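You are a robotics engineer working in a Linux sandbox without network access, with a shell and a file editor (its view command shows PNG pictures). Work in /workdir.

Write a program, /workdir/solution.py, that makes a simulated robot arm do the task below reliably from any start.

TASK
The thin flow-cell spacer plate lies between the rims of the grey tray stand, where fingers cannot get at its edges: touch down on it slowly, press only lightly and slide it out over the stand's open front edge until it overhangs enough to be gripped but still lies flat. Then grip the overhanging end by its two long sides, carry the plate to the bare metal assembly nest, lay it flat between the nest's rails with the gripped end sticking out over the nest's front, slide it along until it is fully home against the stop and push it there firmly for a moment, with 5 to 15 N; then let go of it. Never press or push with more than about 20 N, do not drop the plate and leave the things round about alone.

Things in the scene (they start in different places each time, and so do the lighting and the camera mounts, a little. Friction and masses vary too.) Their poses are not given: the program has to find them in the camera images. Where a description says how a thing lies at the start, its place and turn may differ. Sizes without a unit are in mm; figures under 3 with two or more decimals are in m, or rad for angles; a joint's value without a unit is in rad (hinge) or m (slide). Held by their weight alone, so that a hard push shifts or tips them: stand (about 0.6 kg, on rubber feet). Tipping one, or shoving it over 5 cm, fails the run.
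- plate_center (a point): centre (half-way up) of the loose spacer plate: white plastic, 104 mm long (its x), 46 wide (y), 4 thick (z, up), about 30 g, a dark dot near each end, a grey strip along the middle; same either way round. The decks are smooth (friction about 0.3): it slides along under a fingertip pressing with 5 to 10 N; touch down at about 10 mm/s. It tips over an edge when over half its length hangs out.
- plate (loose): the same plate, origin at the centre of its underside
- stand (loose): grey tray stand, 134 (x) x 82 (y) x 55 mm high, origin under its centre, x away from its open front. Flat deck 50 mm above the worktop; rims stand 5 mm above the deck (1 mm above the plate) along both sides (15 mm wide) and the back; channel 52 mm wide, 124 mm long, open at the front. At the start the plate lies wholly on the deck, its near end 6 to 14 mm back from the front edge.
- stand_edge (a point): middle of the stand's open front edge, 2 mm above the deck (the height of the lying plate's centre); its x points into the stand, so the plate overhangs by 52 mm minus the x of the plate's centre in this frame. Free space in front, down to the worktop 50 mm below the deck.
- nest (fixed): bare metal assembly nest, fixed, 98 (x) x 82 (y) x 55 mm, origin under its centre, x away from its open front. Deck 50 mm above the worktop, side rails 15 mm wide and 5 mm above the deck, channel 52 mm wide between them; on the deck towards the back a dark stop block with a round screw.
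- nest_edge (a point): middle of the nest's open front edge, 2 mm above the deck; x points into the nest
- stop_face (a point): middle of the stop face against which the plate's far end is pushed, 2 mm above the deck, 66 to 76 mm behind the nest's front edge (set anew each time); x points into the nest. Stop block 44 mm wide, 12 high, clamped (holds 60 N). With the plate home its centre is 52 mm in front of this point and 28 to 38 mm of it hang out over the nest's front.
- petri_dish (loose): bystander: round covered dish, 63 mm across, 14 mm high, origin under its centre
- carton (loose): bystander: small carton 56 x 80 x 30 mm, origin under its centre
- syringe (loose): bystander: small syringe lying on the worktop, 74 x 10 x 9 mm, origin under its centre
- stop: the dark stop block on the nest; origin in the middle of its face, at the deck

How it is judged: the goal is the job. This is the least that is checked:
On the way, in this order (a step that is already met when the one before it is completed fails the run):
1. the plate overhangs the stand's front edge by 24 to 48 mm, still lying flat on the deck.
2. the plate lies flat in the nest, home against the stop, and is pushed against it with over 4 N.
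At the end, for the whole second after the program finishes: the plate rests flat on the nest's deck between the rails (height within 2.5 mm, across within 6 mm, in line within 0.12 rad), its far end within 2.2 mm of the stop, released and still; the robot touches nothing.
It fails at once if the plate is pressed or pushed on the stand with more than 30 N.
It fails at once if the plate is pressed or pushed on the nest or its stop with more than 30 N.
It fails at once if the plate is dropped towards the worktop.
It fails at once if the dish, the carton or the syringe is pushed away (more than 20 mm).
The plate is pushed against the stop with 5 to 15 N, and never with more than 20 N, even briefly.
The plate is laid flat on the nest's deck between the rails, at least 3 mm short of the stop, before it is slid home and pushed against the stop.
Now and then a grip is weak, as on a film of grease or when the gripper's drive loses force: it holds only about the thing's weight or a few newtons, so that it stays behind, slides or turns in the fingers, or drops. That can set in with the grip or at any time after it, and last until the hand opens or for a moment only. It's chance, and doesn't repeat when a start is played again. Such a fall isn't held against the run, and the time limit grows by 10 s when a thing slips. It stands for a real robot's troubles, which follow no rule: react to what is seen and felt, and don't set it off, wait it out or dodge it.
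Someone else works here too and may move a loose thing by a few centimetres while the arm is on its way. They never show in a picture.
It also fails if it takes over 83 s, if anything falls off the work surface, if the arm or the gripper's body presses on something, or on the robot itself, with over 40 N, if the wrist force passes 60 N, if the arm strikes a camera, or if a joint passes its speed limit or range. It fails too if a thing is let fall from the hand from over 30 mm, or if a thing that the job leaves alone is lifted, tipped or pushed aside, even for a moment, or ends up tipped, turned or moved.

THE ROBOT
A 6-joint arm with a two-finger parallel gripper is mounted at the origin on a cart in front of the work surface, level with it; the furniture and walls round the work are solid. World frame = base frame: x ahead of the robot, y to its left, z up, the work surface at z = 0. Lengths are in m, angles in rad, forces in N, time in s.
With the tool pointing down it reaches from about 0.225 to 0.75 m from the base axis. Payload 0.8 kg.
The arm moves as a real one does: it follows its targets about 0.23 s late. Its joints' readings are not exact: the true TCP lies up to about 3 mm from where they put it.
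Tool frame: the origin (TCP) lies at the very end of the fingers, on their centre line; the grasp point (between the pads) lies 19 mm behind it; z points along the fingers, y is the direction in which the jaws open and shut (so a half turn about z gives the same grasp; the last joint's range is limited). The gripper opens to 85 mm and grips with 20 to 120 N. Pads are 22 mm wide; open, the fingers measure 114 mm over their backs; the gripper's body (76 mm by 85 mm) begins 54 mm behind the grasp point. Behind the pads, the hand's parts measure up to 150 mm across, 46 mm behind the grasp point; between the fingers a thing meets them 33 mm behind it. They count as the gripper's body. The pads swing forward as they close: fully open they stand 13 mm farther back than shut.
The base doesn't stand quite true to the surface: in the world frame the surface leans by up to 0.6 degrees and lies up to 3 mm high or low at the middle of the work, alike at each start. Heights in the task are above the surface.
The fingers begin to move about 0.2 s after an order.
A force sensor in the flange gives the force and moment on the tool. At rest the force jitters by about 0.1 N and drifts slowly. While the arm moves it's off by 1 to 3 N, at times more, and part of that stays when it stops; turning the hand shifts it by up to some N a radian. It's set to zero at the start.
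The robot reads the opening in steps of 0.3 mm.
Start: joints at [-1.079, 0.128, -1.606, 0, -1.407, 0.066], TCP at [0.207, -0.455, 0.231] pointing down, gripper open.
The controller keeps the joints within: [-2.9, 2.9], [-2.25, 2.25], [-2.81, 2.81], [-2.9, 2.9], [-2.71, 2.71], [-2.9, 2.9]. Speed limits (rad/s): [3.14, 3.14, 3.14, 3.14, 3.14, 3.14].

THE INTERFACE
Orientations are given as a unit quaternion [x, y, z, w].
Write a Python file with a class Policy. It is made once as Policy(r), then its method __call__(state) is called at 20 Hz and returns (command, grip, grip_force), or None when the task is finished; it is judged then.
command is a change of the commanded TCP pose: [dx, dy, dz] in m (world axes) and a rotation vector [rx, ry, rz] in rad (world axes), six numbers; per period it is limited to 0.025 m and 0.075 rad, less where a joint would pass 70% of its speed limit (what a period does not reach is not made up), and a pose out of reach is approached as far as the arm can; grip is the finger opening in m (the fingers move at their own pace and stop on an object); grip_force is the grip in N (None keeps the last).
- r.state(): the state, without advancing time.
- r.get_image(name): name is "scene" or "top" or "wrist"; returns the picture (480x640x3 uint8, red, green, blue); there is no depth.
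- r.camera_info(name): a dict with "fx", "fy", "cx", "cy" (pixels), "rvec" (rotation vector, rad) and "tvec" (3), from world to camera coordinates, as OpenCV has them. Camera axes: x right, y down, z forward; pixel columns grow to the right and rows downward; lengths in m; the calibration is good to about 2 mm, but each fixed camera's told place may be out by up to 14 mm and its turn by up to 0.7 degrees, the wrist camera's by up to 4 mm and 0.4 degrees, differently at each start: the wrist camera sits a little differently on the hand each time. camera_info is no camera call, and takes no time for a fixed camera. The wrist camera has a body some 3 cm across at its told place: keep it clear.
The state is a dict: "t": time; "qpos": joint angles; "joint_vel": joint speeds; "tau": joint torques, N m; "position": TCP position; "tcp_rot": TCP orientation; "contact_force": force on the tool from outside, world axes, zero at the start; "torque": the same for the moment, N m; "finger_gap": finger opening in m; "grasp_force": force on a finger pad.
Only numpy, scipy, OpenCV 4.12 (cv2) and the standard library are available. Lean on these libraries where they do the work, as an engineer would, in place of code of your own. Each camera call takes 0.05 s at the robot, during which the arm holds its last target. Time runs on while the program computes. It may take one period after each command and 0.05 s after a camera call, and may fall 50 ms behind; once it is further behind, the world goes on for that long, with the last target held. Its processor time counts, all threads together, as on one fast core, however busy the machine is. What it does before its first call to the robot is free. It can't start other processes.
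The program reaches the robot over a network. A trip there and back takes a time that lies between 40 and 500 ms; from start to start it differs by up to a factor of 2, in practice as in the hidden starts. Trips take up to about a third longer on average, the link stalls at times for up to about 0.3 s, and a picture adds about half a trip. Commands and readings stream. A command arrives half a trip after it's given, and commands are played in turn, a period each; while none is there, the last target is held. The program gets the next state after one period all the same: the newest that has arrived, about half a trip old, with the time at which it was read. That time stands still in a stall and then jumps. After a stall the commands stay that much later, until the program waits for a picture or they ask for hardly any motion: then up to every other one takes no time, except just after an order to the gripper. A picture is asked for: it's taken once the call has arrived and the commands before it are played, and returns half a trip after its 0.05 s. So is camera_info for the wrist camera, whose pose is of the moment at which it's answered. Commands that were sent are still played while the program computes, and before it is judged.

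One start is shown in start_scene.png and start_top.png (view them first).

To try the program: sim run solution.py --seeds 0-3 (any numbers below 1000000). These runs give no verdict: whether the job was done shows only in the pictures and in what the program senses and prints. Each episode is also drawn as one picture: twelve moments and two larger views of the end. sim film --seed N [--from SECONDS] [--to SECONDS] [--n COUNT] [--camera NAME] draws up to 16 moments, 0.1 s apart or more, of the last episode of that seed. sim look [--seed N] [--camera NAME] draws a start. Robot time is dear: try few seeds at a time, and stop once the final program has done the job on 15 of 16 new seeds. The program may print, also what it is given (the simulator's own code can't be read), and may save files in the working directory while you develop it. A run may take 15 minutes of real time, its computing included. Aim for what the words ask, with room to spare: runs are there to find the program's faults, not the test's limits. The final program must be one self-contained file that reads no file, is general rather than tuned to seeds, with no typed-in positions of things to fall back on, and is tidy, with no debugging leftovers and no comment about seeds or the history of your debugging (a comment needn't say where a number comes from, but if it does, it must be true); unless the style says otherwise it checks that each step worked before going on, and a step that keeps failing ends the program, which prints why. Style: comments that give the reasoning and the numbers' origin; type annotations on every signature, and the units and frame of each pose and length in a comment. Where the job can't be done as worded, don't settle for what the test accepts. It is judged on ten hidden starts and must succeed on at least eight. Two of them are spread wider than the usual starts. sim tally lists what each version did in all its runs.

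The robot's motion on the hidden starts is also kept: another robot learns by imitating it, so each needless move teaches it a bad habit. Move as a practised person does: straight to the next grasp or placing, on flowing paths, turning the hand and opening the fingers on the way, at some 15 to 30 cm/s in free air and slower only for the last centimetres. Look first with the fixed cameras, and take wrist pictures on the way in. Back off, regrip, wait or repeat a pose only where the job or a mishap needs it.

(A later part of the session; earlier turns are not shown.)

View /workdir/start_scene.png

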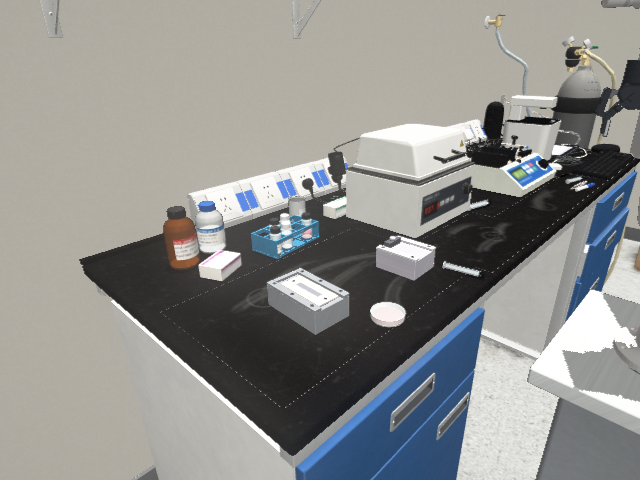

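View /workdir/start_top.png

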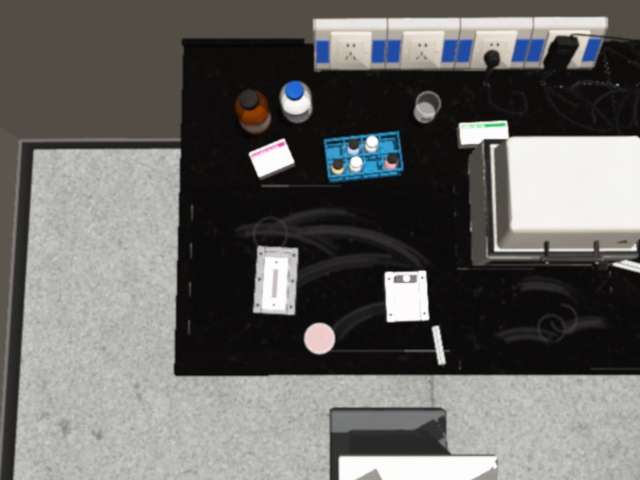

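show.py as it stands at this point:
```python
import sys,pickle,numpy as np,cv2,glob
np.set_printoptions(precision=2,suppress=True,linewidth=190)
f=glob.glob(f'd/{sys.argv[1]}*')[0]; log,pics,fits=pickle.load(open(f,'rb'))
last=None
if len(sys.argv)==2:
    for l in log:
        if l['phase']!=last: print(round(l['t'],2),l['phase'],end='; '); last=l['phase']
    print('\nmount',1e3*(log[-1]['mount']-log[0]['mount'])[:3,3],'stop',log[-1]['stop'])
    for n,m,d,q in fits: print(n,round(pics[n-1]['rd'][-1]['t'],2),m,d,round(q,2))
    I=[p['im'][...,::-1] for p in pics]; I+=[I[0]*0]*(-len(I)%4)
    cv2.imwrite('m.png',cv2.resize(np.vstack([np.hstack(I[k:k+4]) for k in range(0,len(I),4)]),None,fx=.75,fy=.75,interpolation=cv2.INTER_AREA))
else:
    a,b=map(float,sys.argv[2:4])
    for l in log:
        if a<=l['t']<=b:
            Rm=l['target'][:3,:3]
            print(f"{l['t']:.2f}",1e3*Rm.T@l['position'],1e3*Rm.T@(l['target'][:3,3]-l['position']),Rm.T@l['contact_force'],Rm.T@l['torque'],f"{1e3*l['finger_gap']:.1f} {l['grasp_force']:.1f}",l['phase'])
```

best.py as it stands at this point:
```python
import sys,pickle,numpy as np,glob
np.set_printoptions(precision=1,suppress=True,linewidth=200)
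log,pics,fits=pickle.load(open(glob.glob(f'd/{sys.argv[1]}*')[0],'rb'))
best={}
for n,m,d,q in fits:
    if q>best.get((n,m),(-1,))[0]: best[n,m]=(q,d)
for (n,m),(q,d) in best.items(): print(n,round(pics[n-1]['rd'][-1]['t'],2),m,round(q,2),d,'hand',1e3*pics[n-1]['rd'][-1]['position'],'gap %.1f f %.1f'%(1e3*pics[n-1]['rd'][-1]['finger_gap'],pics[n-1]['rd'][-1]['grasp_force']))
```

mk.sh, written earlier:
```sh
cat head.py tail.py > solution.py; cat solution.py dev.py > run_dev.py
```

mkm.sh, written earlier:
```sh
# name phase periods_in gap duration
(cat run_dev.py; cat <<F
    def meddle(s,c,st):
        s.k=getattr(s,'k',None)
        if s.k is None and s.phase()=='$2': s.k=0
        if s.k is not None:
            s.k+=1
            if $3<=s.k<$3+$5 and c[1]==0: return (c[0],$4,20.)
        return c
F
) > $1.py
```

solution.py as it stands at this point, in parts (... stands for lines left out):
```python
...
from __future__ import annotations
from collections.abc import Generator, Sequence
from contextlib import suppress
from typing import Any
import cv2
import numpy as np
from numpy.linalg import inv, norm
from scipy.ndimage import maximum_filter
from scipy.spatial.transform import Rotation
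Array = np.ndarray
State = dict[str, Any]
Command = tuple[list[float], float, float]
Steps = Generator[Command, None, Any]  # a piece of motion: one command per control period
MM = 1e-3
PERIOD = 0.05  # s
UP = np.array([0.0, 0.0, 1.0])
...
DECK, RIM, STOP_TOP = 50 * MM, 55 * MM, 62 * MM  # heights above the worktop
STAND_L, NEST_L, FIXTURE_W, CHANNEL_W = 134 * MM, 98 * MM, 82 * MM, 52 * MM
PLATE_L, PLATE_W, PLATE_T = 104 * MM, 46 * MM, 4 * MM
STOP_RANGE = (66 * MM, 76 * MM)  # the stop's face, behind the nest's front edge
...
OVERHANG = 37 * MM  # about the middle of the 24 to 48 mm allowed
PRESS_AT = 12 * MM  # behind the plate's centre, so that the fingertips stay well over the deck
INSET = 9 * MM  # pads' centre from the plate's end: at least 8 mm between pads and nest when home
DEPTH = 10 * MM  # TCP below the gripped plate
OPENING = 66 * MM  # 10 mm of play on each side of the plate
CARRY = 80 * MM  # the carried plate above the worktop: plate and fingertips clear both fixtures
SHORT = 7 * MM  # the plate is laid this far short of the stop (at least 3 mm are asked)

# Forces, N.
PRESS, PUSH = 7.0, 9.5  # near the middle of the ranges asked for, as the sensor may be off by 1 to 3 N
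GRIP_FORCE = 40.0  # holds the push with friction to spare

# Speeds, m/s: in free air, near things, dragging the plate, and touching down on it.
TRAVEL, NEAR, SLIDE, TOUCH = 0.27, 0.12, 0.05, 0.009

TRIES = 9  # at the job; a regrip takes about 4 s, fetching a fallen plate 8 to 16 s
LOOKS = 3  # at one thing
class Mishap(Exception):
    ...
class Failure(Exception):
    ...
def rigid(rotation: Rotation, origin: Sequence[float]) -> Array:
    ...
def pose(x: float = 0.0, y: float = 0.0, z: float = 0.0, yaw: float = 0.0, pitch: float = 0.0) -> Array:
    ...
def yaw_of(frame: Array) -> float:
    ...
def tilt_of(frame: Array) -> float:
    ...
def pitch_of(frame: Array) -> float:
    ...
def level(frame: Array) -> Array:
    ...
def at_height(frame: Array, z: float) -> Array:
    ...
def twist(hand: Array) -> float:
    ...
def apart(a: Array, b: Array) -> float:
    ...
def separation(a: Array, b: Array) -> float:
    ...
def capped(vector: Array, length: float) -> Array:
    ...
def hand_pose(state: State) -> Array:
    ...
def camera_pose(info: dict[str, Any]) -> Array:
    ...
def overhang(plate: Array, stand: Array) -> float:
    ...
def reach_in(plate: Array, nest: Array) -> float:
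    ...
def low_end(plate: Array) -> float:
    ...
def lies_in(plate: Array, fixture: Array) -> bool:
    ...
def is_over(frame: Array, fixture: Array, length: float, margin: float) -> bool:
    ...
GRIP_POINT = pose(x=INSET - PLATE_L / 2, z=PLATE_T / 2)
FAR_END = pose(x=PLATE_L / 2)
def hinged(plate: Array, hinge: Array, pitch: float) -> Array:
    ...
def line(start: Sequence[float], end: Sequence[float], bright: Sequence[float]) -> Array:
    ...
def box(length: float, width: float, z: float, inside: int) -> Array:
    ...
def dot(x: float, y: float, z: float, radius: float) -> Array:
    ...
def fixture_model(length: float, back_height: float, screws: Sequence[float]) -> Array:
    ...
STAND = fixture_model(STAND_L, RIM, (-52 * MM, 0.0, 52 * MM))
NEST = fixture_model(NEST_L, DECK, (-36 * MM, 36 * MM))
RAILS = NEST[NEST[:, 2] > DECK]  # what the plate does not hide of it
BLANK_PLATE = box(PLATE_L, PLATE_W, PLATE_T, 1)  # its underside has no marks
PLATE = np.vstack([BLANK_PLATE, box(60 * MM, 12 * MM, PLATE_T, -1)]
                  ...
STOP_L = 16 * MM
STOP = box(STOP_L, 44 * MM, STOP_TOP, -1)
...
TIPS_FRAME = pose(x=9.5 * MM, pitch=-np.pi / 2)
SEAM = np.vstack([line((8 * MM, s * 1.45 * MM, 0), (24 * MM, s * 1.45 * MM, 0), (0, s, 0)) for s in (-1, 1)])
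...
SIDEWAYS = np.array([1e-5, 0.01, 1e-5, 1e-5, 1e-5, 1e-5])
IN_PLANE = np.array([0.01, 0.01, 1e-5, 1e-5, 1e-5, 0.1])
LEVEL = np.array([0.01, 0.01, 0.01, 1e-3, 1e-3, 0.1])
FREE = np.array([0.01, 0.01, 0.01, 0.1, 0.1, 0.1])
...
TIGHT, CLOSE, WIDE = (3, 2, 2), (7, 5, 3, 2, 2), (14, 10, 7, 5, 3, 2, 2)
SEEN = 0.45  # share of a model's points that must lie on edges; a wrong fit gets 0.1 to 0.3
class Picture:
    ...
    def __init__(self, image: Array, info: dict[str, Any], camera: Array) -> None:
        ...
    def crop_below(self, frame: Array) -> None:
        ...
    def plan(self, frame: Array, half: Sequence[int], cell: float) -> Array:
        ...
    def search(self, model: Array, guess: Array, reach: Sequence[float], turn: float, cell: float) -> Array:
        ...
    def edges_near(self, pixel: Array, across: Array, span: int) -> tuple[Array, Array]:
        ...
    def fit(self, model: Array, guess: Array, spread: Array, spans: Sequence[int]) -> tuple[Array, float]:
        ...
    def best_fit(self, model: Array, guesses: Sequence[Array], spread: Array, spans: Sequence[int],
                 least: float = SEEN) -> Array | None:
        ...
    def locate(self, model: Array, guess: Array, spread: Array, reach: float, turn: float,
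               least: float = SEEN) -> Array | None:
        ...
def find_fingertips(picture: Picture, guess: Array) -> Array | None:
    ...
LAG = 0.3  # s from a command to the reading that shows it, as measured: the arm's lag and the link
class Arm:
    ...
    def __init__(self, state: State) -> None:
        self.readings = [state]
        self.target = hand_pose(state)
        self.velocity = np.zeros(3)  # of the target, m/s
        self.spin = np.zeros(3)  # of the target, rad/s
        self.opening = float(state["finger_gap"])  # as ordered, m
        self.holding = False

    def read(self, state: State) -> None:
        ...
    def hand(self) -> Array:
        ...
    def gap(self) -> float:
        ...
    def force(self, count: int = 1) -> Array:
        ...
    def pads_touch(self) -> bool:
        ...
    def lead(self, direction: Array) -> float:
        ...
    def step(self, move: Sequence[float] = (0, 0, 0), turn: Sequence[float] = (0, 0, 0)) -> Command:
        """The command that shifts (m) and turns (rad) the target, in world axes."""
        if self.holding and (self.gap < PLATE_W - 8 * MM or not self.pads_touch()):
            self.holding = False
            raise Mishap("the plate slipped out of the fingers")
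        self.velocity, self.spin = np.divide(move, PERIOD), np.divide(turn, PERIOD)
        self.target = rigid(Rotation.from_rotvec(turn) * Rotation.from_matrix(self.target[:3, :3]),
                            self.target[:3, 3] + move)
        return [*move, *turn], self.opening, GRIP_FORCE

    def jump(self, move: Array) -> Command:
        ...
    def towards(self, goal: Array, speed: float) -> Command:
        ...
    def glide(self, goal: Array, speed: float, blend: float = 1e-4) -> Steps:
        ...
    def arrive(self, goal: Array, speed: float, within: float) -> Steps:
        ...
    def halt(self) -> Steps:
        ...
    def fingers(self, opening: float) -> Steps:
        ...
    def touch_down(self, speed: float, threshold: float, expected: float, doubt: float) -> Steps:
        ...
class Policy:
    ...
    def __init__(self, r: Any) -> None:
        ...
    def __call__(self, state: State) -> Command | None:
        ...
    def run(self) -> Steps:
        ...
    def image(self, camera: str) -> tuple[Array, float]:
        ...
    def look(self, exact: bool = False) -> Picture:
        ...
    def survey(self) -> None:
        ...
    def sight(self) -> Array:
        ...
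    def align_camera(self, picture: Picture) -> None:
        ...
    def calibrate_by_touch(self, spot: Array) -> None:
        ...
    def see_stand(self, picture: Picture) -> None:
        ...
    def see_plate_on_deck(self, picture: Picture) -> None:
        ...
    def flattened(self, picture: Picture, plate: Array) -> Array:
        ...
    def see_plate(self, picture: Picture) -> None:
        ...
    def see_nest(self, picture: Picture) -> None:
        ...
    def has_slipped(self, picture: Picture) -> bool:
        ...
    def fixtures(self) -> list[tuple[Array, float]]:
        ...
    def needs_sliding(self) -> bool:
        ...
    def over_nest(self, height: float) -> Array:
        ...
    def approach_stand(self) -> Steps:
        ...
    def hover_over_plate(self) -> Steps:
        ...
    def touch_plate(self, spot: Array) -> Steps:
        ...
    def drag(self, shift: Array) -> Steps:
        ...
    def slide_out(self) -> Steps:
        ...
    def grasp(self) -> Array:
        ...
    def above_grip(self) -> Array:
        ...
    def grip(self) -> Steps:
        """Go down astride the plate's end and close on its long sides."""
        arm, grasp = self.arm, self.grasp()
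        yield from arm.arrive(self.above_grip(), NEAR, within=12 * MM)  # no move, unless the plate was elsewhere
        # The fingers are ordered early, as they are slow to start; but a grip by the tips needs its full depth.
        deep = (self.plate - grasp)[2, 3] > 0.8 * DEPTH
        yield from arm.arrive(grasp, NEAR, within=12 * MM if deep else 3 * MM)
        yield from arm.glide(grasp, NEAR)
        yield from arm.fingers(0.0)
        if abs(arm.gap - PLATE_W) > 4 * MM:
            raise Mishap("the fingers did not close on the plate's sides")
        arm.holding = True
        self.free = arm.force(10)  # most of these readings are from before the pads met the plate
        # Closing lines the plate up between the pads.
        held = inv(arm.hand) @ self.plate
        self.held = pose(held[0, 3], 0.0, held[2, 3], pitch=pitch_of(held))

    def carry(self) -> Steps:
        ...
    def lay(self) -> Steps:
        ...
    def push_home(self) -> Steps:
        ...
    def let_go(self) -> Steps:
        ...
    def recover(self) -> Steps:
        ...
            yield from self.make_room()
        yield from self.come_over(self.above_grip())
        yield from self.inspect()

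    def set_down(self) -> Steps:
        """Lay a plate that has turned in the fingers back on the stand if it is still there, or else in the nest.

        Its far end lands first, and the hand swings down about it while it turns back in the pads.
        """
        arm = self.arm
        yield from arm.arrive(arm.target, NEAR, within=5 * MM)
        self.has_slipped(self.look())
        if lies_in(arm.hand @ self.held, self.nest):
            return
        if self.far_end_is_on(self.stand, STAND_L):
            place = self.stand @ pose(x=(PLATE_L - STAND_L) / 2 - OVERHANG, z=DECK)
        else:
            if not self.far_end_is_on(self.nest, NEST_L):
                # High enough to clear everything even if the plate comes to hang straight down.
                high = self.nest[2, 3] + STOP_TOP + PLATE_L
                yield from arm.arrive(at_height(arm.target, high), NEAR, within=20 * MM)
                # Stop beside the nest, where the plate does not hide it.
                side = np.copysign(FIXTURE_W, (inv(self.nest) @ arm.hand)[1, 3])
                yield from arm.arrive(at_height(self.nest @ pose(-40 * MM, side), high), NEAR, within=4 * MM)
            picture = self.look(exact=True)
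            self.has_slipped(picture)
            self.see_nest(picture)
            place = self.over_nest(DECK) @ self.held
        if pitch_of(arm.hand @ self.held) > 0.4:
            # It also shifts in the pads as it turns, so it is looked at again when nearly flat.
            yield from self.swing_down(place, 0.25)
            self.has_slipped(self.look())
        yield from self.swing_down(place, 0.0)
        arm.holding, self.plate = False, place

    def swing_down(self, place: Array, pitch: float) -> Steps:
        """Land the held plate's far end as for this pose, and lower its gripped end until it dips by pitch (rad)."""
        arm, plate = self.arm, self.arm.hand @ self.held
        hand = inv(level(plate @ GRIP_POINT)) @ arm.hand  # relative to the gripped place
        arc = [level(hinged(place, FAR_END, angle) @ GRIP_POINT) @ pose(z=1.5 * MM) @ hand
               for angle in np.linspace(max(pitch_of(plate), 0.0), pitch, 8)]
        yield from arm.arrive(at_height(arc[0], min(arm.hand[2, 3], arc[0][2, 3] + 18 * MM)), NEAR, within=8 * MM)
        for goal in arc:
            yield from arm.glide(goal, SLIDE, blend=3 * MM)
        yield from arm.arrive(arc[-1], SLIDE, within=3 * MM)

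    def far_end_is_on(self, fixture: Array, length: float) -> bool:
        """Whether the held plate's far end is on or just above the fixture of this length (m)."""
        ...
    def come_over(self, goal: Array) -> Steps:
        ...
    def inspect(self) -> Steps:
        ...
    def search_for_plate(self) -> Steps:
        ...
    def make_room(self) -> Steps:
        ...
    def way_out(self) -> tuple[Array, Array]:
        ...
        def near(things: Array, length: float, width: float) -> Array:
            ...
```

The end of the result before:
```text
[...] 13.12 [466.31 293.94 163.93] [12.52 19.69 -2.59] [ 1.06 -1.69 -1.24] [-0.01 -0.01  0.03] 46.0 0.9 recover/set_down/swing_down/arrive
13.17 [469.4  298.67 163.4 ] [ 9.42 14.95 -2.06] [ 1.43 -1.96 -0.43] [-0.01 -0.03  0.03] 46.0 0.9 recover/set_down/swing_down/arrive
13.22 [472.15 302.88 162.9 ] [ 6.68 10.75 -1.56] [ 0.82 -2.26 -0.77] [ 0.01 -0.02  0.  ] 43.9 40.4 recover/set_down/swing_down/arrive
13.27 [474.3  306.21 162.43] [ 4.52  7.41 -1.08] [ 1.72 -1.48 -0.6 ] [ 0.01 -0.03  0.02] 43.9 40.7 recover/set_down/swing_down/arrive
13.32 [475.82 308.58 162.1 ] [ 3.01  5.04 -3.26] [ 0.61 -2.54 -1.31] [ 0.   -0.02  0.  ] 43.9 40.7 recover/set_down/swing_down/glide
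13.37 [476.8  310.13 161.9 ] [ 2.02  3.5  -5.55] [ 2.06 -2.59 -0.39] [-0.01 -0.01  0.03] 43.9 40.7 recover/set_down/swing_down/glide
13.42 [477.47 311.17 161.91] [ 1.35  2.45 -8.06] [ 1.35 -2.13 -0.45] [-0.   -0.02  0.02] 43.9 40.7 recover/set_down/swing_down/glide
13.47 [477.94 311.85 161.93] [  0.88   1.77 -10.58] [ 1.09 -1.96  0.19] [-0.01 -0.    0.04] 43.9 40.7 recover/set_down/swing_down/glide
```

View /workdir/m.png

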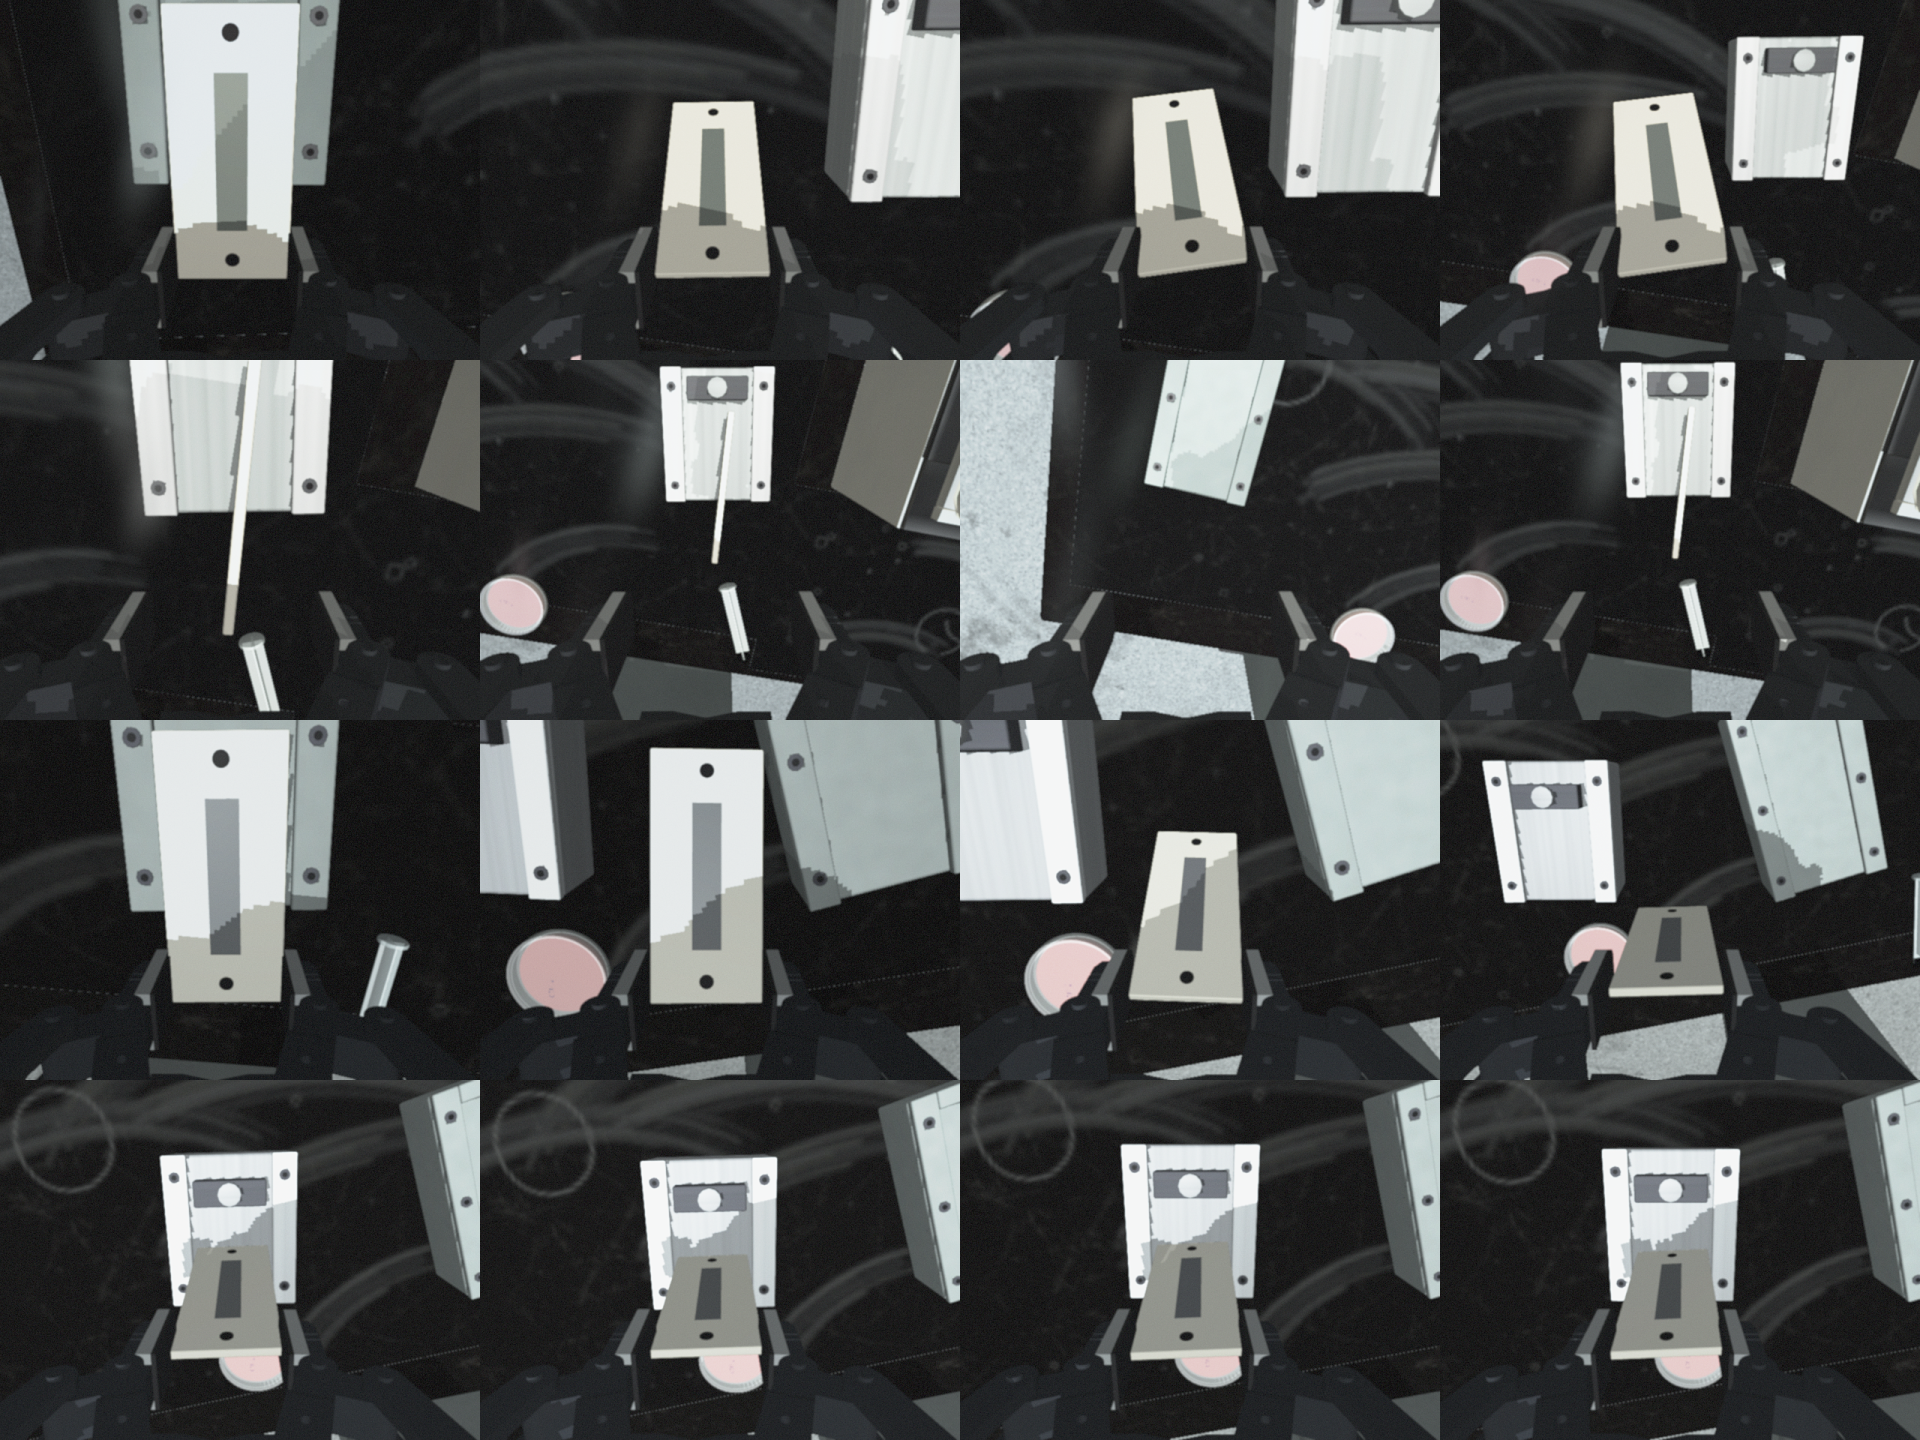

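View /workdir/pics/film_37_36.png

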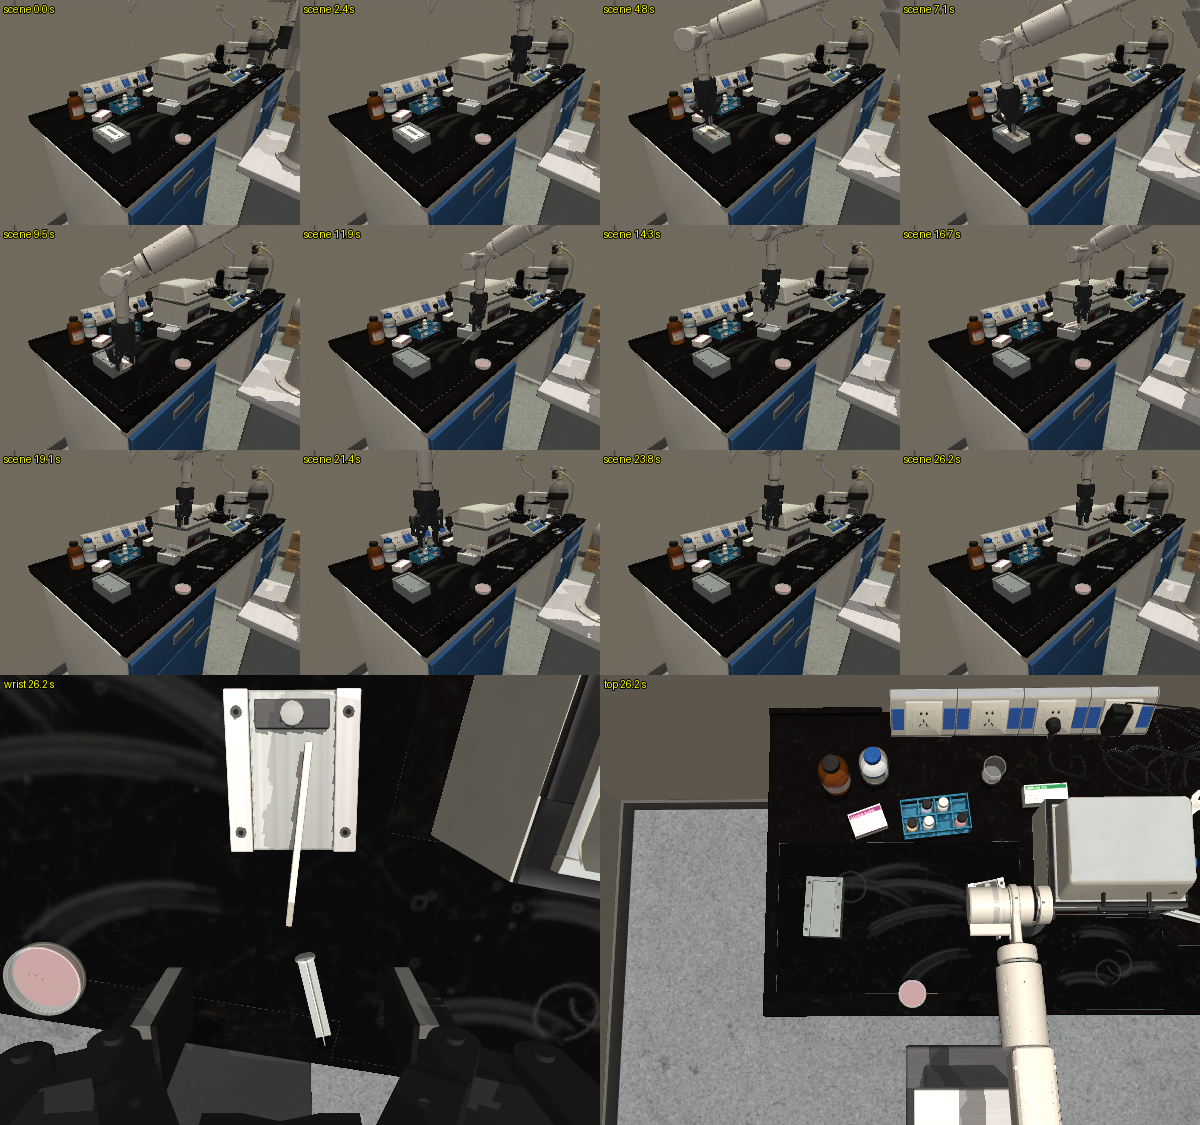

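```bash
cd /workdir; python3 - <<'E'
def sub(s,a,b):
    assert s.count(a)==1,(s.count(a),a); return s.replace(a,b)
t=open('tail.py').read(); h=open('head.py').read()
a=t.index('        """Land the held plate'); b=t.index("        yield from arm.arrive(at_height(arc[0]")
t=t[:a]+'''        """Land the held plate's far end as for this pose, and lower its gripped end until it dips by pitch (rad).

        Forcing a firmly held plate round can twist it out of the pads, so the hand itself leans
        back first, by up to 0.6 rad, and only the rest is left to the plate.
        """
        arm, start = self.arm, pitch_of(self.arm.hand @ self.held)
        leaning = max(0.6 + pitch_of(arm.hand), 0.0)  # rad still allowed
        arc = []
        for angle in np.linspace(max(start, 0.0), pitch, 8):
            held = hinged(self.held, GRIP_POINT, -max(start - angle - leaning, 0.0))
            arc.append(pose(z=1.5 * MM) @ hinged(place, FAR_END, angle) @ inv(held))
'''+t[b:]
t=sub(t,"Its far end lands first, and the hand swings down about it while it turns back in the pads.","Its far end lands first, and the hand swings down about it.")
t=sub(t,'''        if pitch_of(arm.hand @ self.held) > 0.4:
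            # It also shifts in the pads as it turns, so it is looked at again when nearly flat.
''','''        arm.grip_force = LIGHT_GRIP
        if pitch_of(arm.hand @ self.held) > 0.4:
            # It may turn and shift in the pads on the way, so it is looked at again when nearly flat.
''')
t=sub(t,"self.opening, GRIP_FORCE","self.opening, self.grip_force")
t=sub(t,'''        self.holding = False

''','''        self.grip_force = FIRM_GRIP  # N
        self.holding = False

''')
t=sub(t,'''        arm, grasp = self.arm, self.grasp()
''','''        arm, grasp = self.arm, self.grasp()
        arm.grip_force = FIRM_GRIP
''')
h=sub(h,"GRIP_FORCE = 40.0  # holds the push with friction to spare","FIRM_GRIP, LIGHT_GRIP = 40.0, 20.0  # to hold the push with friction to spare; the gripper's least")
open('tail.py','w').write(t); open('head.py','w').write(h)
E
sh mk.sh; awk 'length>120{print FILENAME": "FNR}' solution.py; sh mkm.sh m_swing carry/glide 4 0.04597 28; sh mkm.sh m_swing2 carry/glide 1 0.04597 70; sim run m_swing.py --seeds 36;  sim run m_swing2.py --seeds 37-38
```

```text
seed 36: ran (25.0 s, 0.62 s of it while the program computed)
  peaks (forces smoothed over 0.04 s; joint_speed as a share of its limit): {'wrist_N': 11.34, 'joint_speed': 0.35}
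  printed:
    Try 1: the plate swung down in the fingers.
    The plate is home.
    d/r039_17974.pkl
seed 36 drawn, picture: /workdir/pics/film_40_36.png
1 run
seed 37: ran (39.96 s, 1.52 s of it while the program computed)
  peaks (forces smoothed over 0.04 s; joint_speed as a share of its limit): {'wrist_N': 36.35, 'joint_speed': 0.55}
  printed:
    Try 1: the plate swung down in the fingers.
    The plate has fallen on its face and will be laid with its marks down.
    Try 2: the hand ran into something.
    Try 3: the plate slipped out of the fingers.
    The plate has fallen on its face and will be laid with its marks down.
    Try 4: the fingers did not close on the plate's sides.
    The plate has fallen on its face and will be laid with its marks down.
    Giving up: the fallen plate cannot be reached without disturbing other things.
    d/r040_40982.pkl
seed 38: ran (27.67 s, 0.59 s of it while the program computed)
  peaks (forces smoothed over 0.04 s; joint_speed as a share of its limit): {'wrist_N': 11.61, 'joint_speed': 0.36}
  printed:
    Try 1: the plate slipped as it was lifted.
    Try 2: the plate slipped out of the fingers.
    Try 3: the plate swung down in the fingers.
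    The plate is home.
    d/r040_41003.pkl
seed 37 drawn, picture: /workdir/pics/film_42_37.png
seed 38 drawn, picture: /workdir/pics/film_42_38.png
2 run
```

```bash
cd /workdir; for r in r039 r040_41003 r040_40982; do python3 show.py $r > o.txt; head -1 o.txt | cut -d';' -f12-; python3 best.py $r | tail -n +10; done; python3 -c "
import cv2,numpy as np
cv2.imwrite('m.png',cv2.imread('m.png')[360:1800])"
```

View /workdir/m.png

```text
 10.0 carry/glide; 11.52 recover/halt; 11.87 recover/set_down/arrive; 14.05 recover/set_down/swing_down/arrive; 15.17 recover/set_down/swing_down/glide; 16.82 recover/set_down/swing_down/arrive; 17.12 recover/set_down/swing_down/glide; 17.75 recover/set_down/swing_down/arrive; 18.05 recover/fingers; 18.44 recover/inspect/arrive; 19.55 grip/arrive; 20.18 grip/fingers; 20.67 push_home; 22.52 let_go/fingers; 22.93 let_go/arrive; 23.48 ; 
5 10.17 plate 0.92 [504.9 360.8  71.8  -1.4  -0.   -0.3] hand [462.3 362.3  68.7] gap 44.4 f 40.7
6 11.63 plate 0.91 [504.2  86.8  47.7  12.   55.3   0.2] hand [483.6  63.8  76. ] gap 46.0 f 1.3
7 12.45 plate 0.85 [507.9  72.8  47.6  22.1  52.5   6.8] hand [483.8  62.7  76.7] gap 43.9 f 40.2
8 14.17 plate 0.85 [530.   71.  139.5  22.8  54.4   7.3] hand [508.   61.2 169.6] gap 43.9 f 40.3
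8 14.17 nest 1.0 [564.9 -10.3   4.9  11.3  -0.    0. ] hand [508.   61.2 169.6] gap 43.9 f 40.3
9 17.25 plate 0.72 [532.5 -17.   70.   11.5  13.9  -0.2] hand [495.1 -24.9  77.5] gap 43.9 f 40.3
10 19.68 plate 0.89 [534.  -17.5  54.1  10.    0.7  -0.1] hand [488.6 -26.4  75.6] gap 66.0 f 0.0
11 23.62 nest 0.94 [563.4 -10.8   5.2  11.5  -0.   -0. ] hand [496.2 -24.4 105.6] gap 66.0 f 0.0
11 23.62 plate 0.89 [537.9 -17.   55.   10.2   0.    0. ] hand [496.2 -24.4 105.6] gap 66.0 f 0.0
 9.81 recover/halt; 10.0 recover/fingers; 10.32 grip/arrive; 11.11 grip/fingers; 11.65 carry/arrive; 12.06 carry/glide; 12.94 recover/halt; 13.34 recover/set_down/arrive; 15.72 recover/set_down/swing_down/arrive; 16.9 recover/set_down/swing_down/glide; 18.65 recover/set_down/swing_down/arrive; 19.25 recover/set_down/swing_down/glide; 19.85 recover/set_down/swing_down/arrive; 20.19 recover/fingers; 20.6 recover/inspect/arrive; 21.74 grip/arrive; 22.43 grip/fingers; 22.98 push_home; 25.12 let_go/fingers; 25.52 let_go/arrive; 26.07 ; 
5 9.97 plate 0.87 [478.3 176.4  52.5   5.8   0.6   0.1] hand [436.2 172.8  68.8] gap 22.6 f 0.0
6 10.6 plate 0.84 [478.  176.2  53.6   5.8   0.7  -0.2] hand [436.7 172.9  71.1] gap 12.1 f 0.0
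6 10.6 stand 0.67 [527.8 182.6   3.9   4.3   0.    0. ] hand [436.7 172.9  71.1] gap 12.1 f 0.0
7 12.23 plate 0.85 [477.7 175.6  70.7   6.3   0.    0. ] hand [435.7 171.7  69.2] gap 44.4 f 40.9
8 13.12 plate 0.91 [484.1  65.5  47.1   0.4  55.8   0.1] hand [467.3  44.2  75.9] gap 46.0 f 1.6
9 13.88 plate 0.89 [488.   45.5  48.5   7.6  56.7   4.4] hand [467.6  43.   76.5] gap 46.0 f 8.5
10 15.9 plate 0.89 [544.5  47.4 141.4   8.5  58.4   5.1] hand [526.1  44.2 170.4] gap 46.0 f 8.4
10 15.9 nest 0.99 [569.2 -37.9   4.6   0.3  -0.   -0. ] hand [526.1  44.2 170.4] gap 46.0 f 8.4
11 19.45 plate 0.75 [534.1 -39.6  68.7  -1.   14.1  -1.4] hand [499.2 -39.2  76.2] gap 45.0 f 20.2
12 21.93 plate 0.9 [533.5 -39.6  53.2  -1.3   1.4  -0.5] hand [488.7 -39.2  76.1] gap 66.0 f 0.0
13 26.24 nest 0.93 [568.3 -38.1   3.6   0.3  -0.    0. ] hand [497.1 -38.9 105.6] gap 66.0 f 0.0
13 26.24 plate 0.85 [539.5 -40.   52.9  -1.1   1.7  -0.6] hand [497.1 -38.9 105.6] gap 66.0 f 0.0
 8.55 carry/glide; 9.34 recover/halt; 9.72 recover/set_down/arrive; 11.89 recover/set_down/swing_down/arrive; 13.28 recover/set_down/swing_down/glide; 16.03 recover/set_down/swing_down/arrive; 17.02 recover/set_down/swing_down/glide; 17.52 recover/set_down/swing_down/arrive; 17.82 recover/fingers; 18.38 recover/inspect/arrive; 19.57 recover/search_for_plate/come_over/glide; 19.81 recover/search_for_plate/come_over/arrive; 20.67 recover/search_for_plate/arrive; 20.92 recover/come_over/arrive; 23.15 recover/inspect/arrive; 24.1 grip/arrive; 24.84 grip/fingers; 25.39 carry/arrive; 25.79 recover/halt; 25.93 recover/fingers; 26.64 recover/search_for_plate/come_over/glide; 27.03 recover/search_for_plate/come_over/arrive; 28.84 recover/search_for_plate/arrive; 29.04 recover/come_over/arrive; 31.94 recover/inspect/arrive; 32.89 grip/arrive; 33.61 grip/fingers; 34.27 recover/halt; 34.32 recover/glide; 34.47 recover/fingers; 35.12 recover/search_for_plate/come_over/glide; 35.52 recover/search_for_plate/come_over/arrive; 37.97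 recover/search_for_plate/arrive; 38.16 ; 
5 8.69 plate 0.91 [459.8  13.3  67.2   6.3   0.   -0.2] hand [418.7   9.   66.2] gap 44.4 f 40.7
6 9.49 plate 1.0 [469.2  95.9  73.4 -11.   16.    1.9] hand [431.9 123.3  77.4] gap 46.0 f 1.1
7 10.22 plate 0.91 [451.3 118.1  48.9 -16.6  58.5  -3.2] hand [432.3 123.8  78.1] gap 46.0 f 3.9
8 12.03 plate 0.82 [ 459.   124.   134.4  170.7   88.6 -179.1] hand [464.8 123.3 170.7] gap 46.0 f 0.8
8 12.03 nest 1.0 [523.3 195.4   4.2 -11.7  -0.   -0. ] hand [464.8 123.3 170.7] gap 46.0 f 0.8
9 16.54 plate 0.86 [485.6 202.9  70.6 -11.   15.4  -6.7] hand [449.8 210.4  77.7] gap 44.7 f 20.3
10 19.72 plate 0.24 [502.  180.   55.5 -11.5  -2.4  -0.9] hand [441.1 211.3  74.9] gap 66.0 f 0.0
11 21.06 plate 0.5 [442.1 156.5   6.1  65.8   0.1   1.2] hand [463.5 207.1 202.5] gap 66.0 f 0.0
11 21.06 blank 0.81 [442.  156.6   6.1  65.8   0.1   1.4] hand [463.5 207.1 202.5] gap 66.0 f 0.0
11 21.06 nest 0.92 [523.9 195.7   5.1 -11.8  -0.   -0. ] hand [463.5 207.1 202.5] gap 66.0 f 0.0
12 24.24 blank 0.82 [439.2 158.3   3.4  65.8  -0.   -0. ] hand [425.2 116.5  28.8] gap 66.0 f 0.0
13 29.19 plate 0.54 [456.2 144.   11.3 -80.9   0.6 -11. ] hand [419.1 160.7 203.5] gap 66.0 f 0.0
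13 29.19 blank 0.89 [456.2 144.   11.3 -80.9   0.6 -11. ] hand [419.1 160.7 203.5] gap 66.0 f 0.0
13 29.19 nest 0.92 [523.5 195.5   4.1 -12.1  -0.   -0. ] hand [419.1 160.7 203.5] gap 66.0 f 0.0
14 33.07 blank 0.89 [453.5 145.7   9.7  99.5  -0.2  14.6] hand [464.3 100.8  33.1] gap 66.0 f 0.0
15 38.32 plate 0.55 [465.9 146.    7.6 -52.1  -2.2  -0.2] hand [435.2 148.8 204.6] gap 66.0 f 0.0
15 38.32 blank 0.9 [465.9 146.    7.6 -52.1  -2.3  -0.2] hand [435.2 148.8 204.6] gap 66.0 f 0.0
15 38.32 nest 0.96 [523.4 195.2   3.9 -12.2  -0.   -0. ] hand [435.2 148.8 204.6] gap 66.0 f 0.0
```

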